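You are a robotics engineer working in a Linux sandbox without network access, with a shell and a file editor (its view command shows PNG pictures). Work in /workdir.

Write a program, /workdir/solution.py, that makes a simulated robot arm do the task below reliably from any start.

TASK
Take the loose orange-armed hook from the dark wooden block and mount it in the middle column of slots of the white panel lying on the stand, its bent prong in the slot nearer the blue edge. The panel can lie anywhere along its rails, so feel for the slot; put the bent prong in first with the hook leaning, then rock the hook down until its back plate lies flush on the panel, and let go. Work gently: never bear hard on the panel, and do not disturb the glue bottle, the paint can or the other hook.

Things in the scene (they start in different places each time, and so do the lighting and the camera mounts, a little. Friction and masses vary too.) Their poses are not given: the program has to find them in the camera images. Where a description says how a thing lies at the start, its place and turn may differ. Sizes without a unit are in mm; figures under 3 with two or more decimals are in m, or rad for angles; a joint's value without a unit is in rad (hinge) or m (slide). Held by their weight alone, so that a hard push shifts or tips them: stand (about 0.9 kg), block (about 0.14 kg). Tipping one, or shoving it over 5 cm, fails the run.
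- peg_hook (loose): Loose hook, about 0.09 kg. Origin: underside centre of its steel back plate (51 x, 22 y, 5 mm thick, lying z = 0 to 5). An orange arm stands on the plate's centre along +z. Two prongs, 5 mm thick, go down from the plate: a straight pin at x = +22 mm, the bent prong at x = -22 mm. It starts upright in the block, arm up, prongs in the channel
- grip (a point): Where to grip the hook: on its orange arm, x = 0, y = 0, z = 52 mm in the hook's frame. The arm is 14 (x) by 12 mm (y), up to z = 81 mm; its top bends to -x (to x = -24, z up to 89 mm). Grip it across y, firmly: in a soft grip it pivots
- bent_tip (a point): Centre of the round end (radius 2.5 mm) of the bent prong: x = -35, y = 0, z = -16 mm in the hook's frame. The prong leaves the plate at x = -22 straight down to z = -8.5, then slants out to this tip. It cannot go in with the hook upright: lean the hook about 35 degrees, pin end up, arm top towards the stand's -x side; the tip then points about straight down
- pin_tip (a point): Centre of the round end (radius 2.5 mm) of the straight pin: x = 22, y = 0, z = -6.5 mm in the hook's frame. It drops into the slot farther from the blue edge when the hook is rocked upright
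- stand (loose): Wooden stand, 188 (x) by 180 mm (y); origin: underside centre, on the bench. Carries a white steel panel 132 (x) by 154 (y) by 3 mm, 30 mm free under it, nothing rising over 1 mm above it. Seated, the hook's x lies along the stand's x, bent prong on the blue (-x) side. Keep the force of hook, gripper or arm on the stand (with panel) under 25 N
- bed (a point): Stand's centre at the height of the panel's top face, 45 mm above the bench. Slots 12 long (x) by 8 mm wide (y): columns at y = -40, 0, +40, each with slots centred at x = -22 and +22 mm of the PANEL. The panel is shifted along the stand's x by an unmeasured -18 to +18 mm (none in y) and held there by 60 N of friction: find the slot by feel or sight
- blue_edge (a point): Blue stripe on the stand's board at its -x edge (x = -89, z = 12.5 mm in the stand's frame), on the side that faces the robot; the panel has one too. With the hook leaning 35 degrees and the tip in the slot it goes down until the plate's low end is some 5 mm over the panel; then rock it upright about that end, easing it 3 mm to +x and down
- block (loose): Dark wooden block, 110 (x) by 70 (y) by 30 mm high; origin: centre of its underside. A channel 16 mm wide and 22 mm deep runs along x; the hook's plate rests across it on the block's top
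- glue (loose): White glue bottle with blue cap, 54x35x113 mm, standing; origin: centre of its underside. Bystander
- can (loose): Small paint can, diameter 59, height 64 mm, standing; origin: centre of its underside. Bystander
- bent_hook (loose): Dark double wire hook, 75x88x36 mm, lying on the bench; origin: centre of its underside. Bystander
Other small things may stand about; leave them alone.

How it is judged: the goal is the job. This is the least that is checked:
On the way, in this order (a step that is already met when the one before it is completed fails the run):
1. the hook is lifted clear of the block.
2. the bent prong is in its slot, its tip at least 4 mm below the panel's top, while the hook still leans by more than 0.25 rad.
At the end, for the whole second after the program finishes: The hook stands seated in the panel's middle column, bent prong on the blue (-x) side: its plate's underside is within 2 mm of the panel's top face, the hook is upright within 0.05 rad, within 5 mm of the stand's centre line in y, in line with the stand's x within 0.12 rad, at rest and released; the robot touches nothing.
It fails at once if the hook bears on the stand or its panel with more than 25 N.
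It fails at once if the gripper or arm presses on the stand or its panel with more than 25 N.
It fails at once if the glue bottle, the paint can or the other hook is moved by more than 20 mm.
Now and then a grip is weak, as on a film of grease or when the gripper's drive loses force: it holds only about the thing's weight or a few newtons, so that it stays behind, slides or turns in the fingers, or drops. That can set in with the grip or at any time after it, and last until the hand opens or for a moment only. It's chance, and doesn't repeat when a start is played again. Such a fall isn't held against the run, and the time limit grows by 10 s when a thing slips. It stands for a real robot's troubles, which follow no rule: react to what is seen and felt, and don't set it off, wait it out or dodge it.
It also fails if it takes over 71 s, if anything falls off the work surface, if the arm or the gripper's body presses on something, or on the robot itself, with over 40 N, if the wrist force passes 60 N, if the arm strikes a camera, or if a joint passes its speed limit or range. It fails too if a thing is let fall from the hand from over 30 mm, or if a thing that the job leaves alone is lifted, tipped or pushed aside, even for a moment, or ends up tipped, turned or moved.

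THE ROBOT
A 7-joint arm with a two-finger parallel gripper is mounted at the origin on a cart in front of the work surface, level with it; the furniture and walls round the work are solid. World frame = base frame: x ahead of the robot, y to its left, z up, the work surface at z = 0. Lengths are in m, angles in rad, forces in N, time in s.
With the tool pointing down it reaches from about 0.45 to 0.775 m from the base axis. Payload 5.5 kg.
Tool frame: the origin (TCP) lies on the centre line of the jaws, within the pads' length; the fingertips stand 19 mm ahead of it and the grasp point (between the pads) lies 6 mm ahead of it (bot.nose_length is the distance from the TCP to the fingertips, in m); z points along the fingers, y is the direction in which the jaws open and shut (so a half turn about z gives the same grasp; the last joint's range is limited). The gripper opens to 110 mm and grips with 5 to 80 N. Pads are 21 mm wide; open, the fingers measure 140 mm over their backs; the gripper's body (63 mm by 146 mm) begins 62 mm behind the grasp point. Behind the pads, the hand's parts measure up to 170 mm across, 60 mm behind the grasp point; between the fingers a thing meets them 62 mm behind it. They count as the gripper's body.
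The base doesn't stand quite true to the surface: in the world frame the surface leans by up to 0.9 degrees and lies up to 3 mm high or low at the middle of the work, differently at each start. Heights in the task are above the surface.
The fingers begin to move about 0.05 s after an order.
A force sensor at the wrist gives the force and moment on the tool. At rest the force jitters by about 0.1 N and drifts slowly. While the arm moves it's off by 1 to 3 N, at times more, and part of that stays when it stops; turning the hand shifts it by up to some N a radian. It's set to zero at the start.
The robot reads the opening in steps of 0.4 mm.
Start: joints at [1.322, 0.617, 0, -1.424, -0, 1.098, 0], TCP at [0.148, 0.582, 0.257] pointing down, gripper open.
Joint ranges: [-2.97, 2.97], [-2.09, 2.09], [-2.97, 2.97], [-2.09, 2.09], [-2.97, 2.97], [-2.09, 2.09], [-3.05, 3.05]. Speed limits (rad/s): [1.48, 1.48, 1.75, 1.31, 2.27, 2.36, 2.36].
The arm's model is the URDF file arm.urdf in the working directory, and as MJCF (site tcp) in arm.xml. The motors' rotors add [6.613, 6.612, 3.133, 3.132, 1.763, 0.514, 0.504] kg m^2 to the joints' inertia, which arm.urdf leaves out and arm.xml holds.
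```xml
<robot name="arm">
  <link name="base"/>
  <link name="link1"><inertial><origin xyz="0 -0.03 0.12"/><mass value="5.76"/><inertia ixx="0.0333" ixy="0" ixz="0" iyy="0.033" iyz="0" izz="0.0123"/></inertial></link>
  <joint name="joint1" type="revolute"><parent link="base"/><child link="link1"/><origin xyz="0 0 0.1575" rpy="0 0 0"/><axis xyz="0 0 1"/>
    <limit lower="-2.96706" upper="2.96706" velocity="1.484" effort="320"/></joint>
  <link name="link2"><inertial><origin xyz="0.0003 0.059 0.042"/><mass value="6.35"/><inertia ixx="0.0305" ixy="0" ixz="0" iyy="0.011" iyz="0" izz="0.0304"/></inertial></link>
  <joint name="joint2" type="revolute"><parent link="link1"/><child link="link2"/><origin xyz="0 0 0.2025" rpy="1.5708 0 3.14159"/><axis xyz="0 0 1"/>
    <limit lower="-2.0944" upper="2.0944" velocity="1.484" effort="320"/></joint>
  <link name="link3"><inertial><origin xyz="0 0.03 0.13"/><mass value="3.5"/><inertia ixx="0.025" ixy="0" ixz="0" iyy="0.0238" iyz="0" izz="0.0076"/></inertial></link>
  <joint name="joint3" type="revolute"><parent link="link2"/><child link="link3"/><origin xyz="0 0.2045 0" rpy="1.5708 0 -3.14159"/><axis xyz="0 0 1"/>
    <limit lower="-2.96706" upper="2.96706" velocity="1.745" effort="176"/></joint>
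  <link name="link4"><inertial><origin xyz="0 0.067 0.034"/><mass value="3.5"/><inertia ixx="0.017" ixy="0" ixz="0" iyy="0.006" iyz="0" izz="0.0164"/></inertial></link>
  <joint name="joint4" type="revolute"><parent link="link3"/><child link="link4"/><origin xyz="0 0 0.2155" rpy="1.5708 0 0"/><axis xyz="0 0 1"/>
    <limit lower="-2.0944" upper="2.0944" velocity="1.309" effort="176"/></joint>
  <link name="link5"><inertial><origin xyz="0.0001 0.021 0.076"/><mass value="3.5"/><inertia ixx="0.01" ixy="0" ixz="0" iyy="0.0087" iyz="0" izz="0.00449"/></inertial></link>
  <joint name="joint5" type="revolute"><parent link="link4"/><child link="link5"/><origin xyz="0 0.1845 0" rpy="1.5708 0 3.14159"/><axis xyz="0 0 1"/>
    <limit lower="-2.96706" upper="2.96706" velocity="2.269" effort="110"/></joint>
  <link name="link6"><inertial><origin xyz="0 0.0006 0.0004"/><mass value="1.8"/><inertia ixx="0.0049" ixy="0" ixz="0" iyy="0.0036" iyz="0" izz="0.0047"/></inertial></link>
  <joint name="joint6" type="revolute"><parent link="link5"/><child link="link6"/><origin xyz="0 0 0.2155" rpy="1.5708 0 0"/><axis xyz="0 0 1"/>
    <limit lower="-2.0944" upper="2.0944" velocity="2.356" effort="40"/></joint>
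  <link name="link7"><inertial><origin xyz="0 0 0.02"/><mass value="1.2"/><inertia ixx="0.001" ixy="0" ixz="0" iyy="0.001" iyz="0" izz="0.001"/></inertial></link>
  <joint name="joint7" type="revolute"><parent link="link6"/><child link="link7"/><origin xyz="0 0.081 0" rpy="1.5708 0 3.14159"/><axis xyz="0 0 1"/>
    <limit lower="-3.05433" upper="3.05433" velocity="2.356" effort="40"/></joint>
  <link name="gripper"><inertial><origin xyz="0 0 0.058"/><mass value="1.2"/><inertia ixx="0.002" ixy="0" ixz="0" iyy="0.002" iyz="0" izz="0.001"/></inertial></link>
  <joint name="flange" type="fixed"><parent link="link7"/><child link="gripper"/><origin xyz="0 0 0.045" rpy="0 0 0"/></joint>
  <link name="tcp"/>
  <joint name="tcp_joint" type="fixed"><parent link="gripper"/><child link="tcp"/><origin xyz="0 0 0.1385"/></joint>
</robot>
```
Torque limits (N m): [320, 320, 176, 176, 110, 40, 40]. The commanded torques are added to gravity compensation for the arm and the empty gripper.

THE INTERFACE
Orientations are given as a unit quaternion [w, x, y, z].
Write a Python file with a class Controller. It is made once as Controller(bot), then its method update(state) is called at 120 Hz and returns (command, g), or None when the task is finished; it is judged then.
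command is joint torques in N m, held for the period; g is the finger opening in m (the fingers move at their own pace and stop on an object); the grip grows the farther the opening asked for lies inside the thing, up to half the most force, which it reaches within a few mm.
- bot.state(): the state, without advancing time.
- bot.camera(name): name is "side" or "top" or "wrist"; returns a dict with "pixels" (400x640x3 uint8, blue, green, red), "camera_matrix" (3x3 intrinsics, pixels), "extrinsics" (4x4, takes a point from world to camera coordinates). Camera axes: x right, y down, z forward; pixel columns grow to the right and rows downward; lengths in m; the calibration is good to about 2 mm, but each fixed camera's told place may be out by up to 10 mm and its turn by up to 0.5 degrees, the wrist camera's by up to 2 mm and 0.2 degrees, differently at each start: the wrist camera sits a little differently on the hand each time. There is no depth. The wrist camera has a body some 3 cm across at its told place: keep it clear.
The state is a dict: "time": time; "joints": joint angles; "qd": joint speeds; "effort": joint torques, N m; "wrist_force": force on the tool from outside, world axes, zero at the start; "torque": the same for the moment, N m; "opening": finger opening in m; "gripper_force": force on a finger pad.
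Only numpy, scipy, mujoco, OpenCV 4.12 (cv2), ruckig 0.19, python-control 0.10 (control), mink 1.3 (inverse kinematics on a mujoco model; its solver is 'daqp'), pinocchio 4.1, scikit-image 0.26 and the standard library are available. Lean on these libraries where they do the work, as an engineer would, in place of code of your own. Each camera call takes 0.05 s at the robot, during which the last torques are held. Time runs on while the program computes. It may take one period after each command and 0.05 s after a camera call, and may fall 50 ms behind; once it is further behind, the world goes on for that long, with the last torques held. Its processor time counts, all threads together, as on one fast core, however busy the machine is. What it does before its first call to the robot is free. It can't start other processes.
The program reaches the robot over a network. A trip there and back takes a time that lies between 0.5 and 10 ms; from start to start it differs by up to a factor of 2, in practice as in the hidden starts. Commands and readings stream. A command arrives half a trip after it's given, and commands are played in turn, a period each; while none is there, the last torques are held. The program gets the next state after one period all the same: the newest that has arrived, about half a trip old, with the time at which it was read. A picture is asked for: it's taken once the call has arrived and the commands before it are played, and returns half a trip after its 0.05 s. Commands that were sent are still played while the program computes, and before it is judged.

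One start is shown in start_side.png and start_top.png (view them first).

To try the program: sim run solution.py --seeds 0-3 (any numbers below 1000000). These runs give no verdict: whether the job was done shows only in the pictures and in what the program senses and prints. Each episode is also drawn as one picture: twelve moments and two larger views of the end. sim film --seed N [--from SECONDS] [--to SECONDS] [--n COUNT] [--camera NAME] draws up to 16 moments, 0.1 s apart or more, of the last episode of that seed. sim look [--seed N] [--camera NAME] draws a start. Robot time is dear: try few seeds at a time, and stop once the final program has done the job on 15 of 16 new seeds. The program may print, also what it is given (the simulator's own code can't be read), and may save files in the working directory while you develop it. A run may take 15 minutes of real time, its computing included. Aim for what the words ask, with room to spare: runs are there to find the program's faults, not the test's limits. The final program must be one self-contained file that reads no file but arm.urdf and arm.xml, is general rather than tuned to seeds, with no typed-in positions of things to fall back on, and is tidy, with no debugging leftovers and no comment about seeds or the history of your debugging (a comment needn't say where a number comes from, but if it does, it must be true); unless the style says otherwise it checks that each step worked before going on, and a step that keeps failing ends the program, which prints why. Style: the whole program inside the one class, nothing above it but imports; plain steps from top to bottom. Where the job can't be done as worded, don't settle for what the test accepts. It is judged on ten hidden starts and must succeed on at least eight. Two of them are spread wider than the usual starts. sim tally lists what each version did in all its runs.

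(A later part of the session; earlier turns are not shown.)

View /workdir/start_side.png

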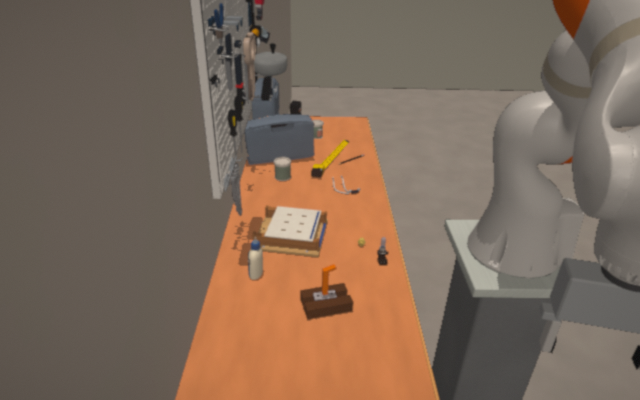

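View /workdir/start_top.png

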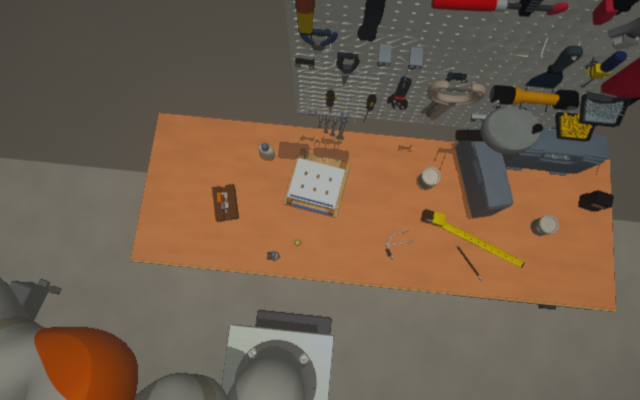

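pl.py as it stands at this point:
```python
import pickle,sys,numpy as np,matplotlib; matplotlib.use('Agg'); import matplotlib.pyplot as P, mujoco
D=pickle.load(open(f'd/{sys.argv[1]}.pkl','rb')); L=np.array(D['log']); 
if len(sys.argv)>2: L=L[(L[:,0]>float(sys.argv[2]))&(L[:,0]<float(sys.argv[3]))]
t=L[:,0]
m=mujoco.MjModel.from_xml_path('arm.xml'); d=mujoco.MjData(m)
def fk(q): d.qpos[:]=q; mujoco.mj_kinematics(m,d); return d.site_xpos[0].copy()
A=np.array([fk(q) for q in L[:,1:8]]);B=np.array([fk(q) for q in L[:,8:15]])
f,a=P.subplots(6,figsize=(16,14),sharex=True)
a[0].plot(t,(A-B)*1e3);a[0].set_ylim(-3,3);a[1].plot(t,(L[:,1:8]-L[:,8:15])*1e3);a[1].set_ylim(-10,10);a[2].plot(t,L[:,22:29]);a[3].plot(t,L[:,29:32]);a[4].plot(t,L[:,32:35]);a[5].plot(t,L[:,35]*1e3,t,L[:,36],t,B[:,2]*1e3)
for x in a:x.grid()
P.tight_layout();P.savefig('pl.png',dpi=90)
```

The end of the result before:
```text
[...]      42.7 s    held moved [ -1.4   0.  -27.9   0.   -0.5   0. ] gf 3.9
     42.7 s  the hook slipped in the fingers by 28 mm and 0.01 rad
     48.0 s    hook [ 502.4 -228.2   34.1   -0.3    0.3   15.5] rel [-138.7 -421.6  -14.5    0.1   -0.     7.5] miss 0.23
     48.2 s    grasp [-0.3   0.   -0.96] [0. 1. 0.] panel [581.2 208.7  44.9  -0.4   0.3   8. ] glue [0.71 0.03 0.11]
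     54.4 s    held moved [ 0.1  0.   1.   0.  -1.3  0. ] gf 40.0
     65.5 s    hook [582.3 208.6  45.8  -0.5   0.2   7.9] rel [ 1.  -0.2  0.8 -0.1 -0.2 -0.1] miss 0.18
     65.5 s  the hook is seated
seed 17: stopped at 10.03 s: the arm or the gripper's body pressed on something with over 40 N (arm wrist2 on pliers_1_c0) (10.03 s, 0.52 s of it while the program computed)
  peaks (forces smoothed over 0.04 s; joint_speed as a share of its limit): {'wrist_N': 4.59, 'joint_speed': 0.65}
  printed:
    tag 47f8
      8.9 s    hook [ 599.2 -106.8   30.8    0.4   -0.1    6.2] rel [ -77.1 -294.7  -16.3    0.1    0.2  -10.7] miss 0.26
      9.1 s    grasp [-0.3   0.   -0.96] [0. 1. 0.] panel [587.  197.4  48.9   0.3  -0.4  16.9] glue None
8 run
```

```bash
cd /workdir; cat > t.py <<'E'
import pickle,numpy as np,cv2,solution
np.set_printoptions(precision=3,suppress=True,linewidth=170)
c=solution.Controller(None)
L=np.array(pickle.load(open('d/47f8.pkl','rb'))['log'])
for r in L[-60::8]:
    T=c.tool(r[8:15]); print(r[0],T[:3,3],c.apply(T,np.array([0,0,-.2645])),r[1:8]-r[8:15])
o=[]
for t,ii in(('7a5d',(6,7,10)),('403a',(6,)),('9e3d',(6,10,14,18))):
  S=pickle.load(open(f'd/{t}.pkl','rb'))['shots']
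  for i in ii:
    v=S[i]; c.camera_fix=v['fix']; ol=c.arm_outline(v,c.apply(v['tool'],c.PADS)); im=cv2.resize(v['pixels'],None,fx=4,fy=4)
    for P in c.arm_parts: cv2.polylines(im,[cv2.convexHull((c.project(v,c.apply(v['tool']@np.linalg.inv(c.grasp_pose(-.3)),P))*4+1.5).astype('i4'))],1,(255,0,0))
    for p in ol: cv2.circle(im,tuple((p*4+1.5).astype(int)),2,(0,255,0),-1)
    o.append(im[640:1360,1160:1400])
cv2.imwrite('m.png',np.hstack(o))
E
python t.py
```

View /workdir/m.png

```bash
cd /workdir; cp $(ls -t pics/film_*_17.png | head -1) f.png
```

View /workdir/f.png

```text
Traceback (most recent call last):
  File "/workdir/t.py", line 4, in <module>
    L=np.array(pickle.load(open('d/47f8.pkl','rb'))['log'])
                           ~~~~^^^^^^^^^^^^^^^^^^^
FileNotFoundError: [Errno 2] No such file or directory: 'd/47f8.pkl'
```

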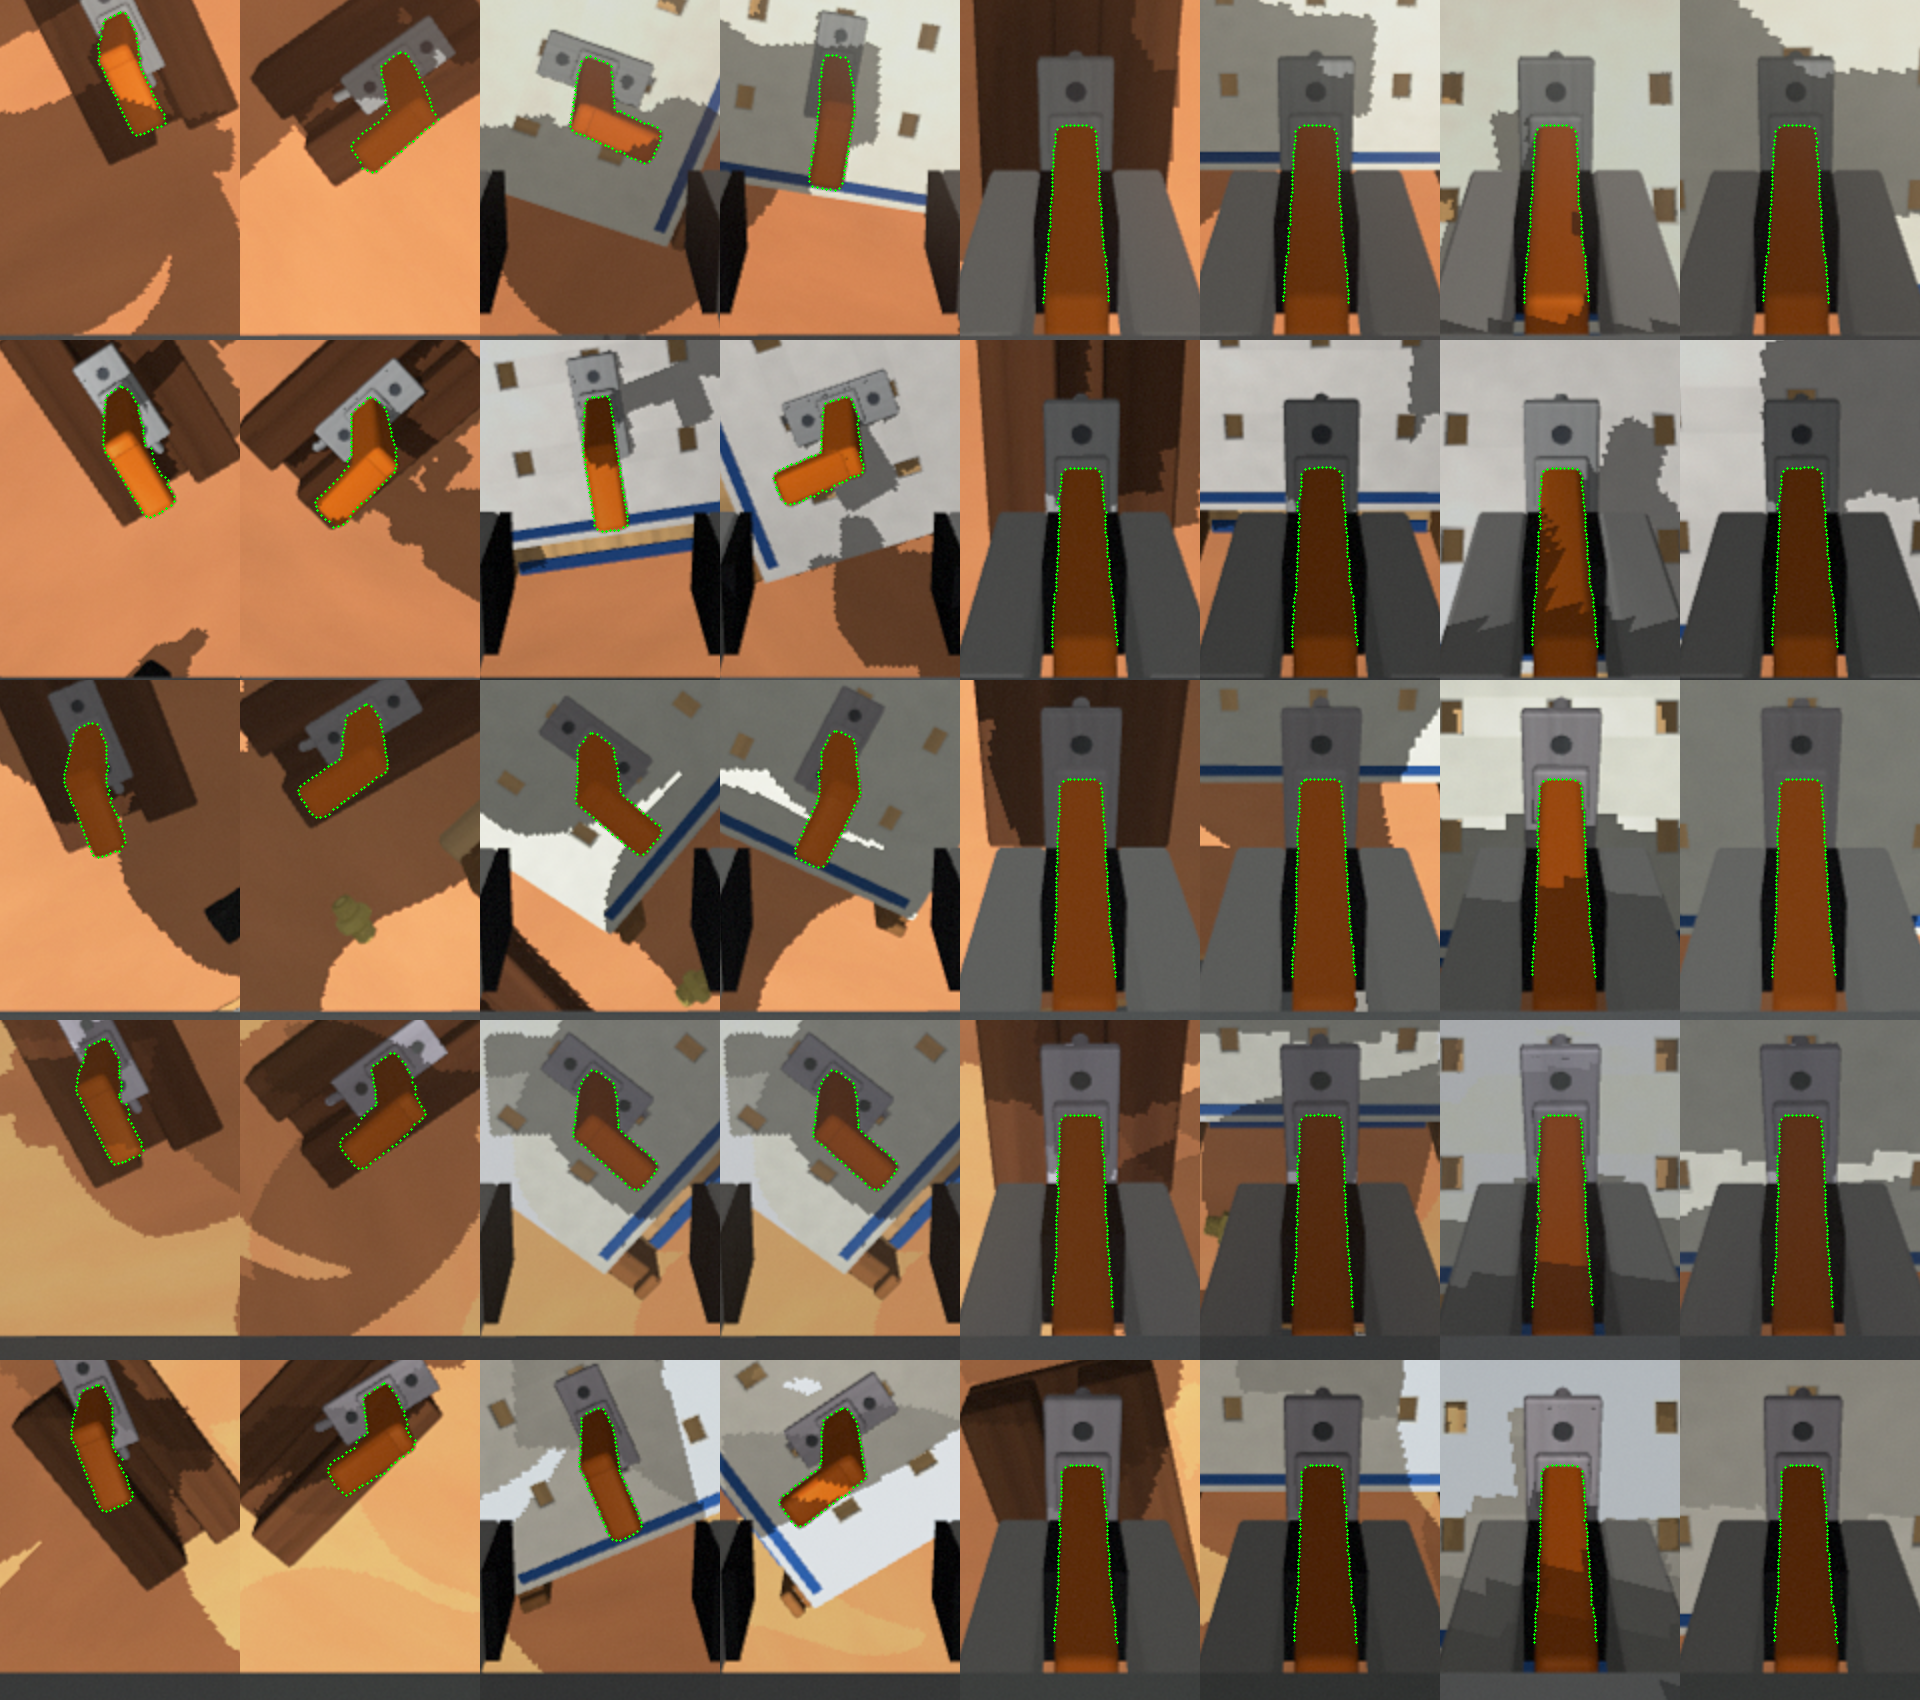

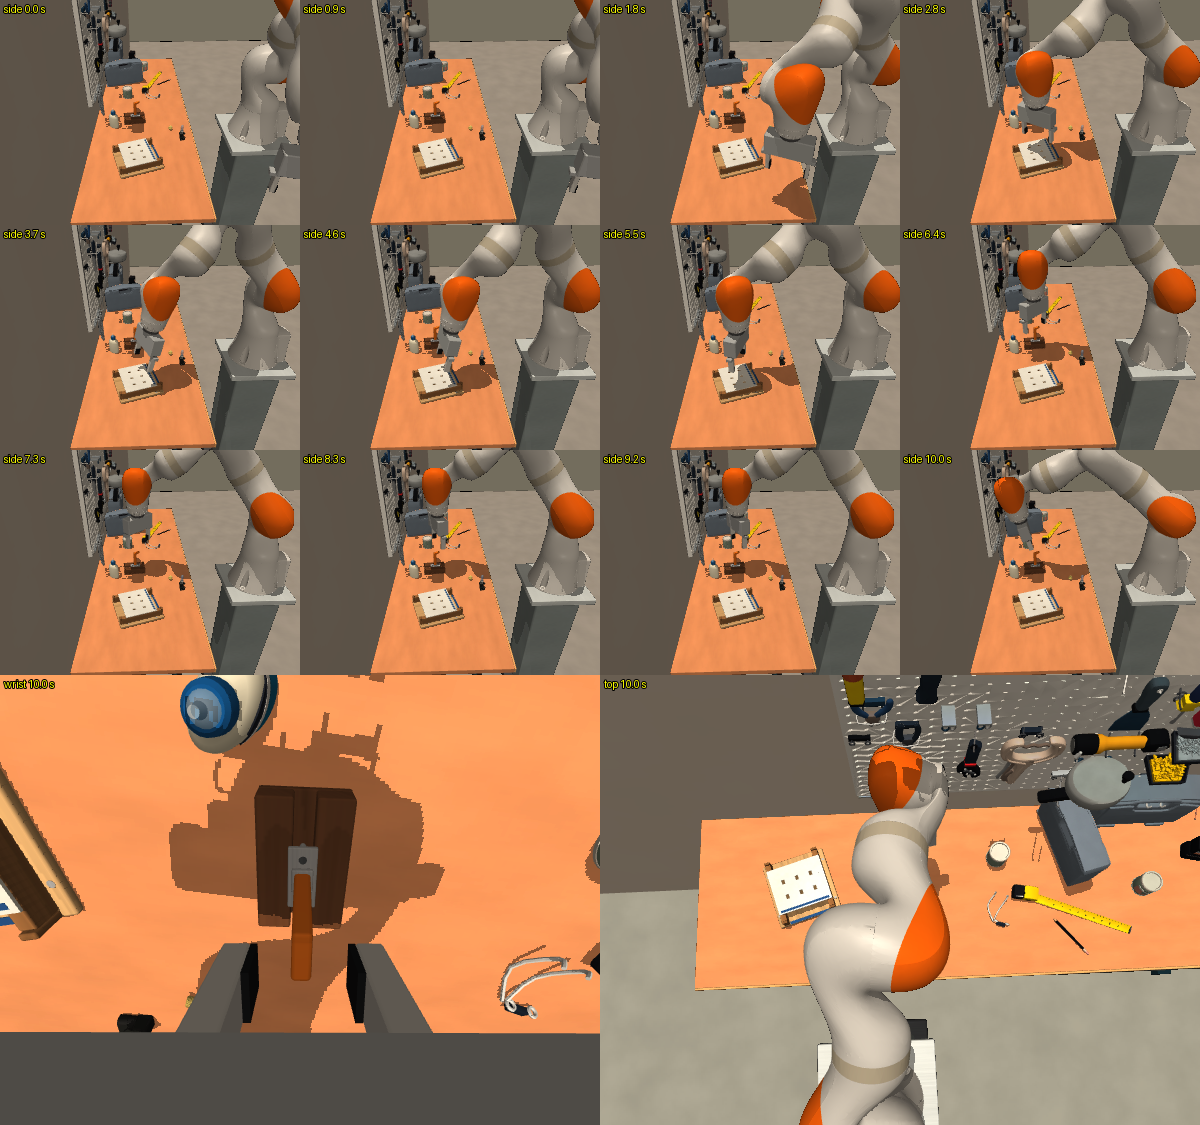

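```bash
cd /workdir; sed -i '4,6d' t.py; python t.py
```

View /workdir/m.png

```bash
cd /workdir; python pl.py 9e3d 39 46; python - <<'E'
import pickle,numpy as np,cv2,glob
o=[]
for f in sorted(glob.glob('d/????.pkl')):
    D=pickle.load(open(f,'rb')); 
    if f[2:6]=='f909': continue
    v=D['shots'][0]; P=v['camera_matrix']@v['extrinsics'][:3]@[.7,.04,.1,1]; u,w=(P[:2]/P[2]).astype(int); im=v['pixels'][w-25:w+25,u-25:u+25]
    h=cv2.cvtColor(im,cv2.COLOR_BGR2HSV); m=cv2.inRange(h,(95,50,20),(125,255,255))>0; print(f,m.sum(),np.percentile(h[m],[20,50,80],axis=0).T.ravel())
E
```

View /workdir/pl.png

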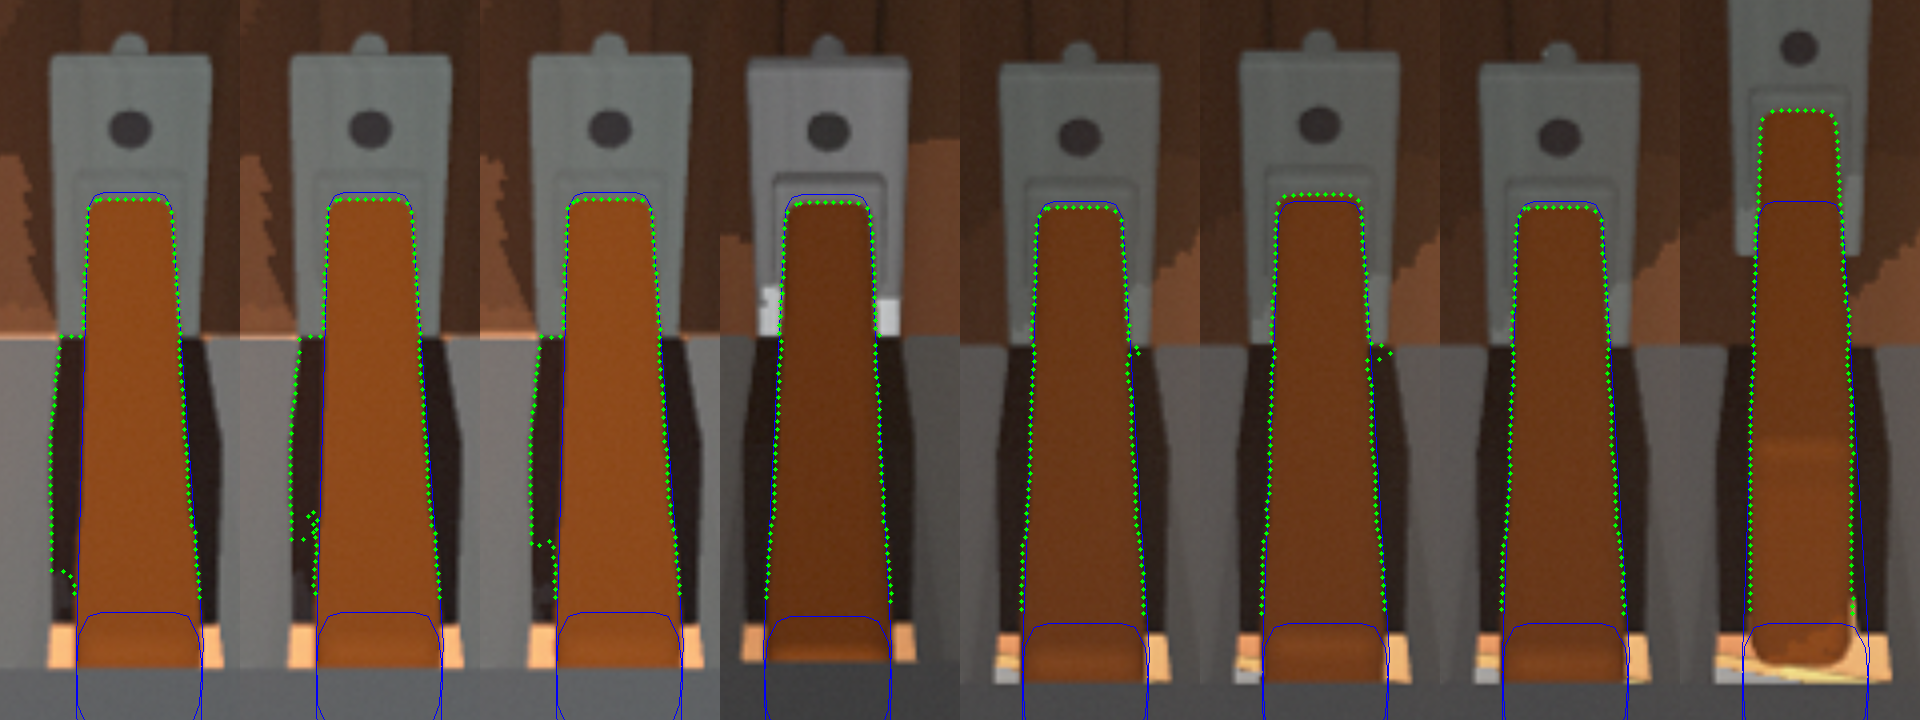

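```text
d/1e4f.pkl 41 [103. 104. 105.  74. 101. 139.  76.  86.  99.]
d/277b.pkl 37 [104.  105.  106.   85.4  94.  146.6  69.   84.  100.8]
d/2791.pkl 12 [105.  105.5 106.8  80.  116.  141.   89.2  93.   97. ]
d/3295.pkl 42 [105.  105.  106.   94.  109.5 144.   83.4 101.  110.6]
d/3e75.pkl 42 [104.  104.  105.   90.6 104.5 145.6  96.2 105.5 114. ]
d/403a.pkl 33 [105.  106.  108.   68.   90.  106.6 106.8 117.  126.2]
d/43d3.pkl 48 [104.  105.  106.   68.  102.  142.2  57.   82.5 104.2]
d/7a5d.pkl 22 [107.2 109.  110.8  54.   76.   90.2  89.2  94.  103.4]
d/8b63.pkl 43 [104.  104.  105.   87.8 115.  172.2  89.2 115.  126. ]
d/9e3d.pkl 40 [104.  104.5 105.   96.6 121.  160.6  90.  102.  123.2]
d/bf57.pkl 36 [106.  108.  110.   63.   78.5 105.   93.  102.  107. ]
d/db62.pkl 36 [104.  105.  105.   85.  111.5 144.   75.   91.  111. ]
```

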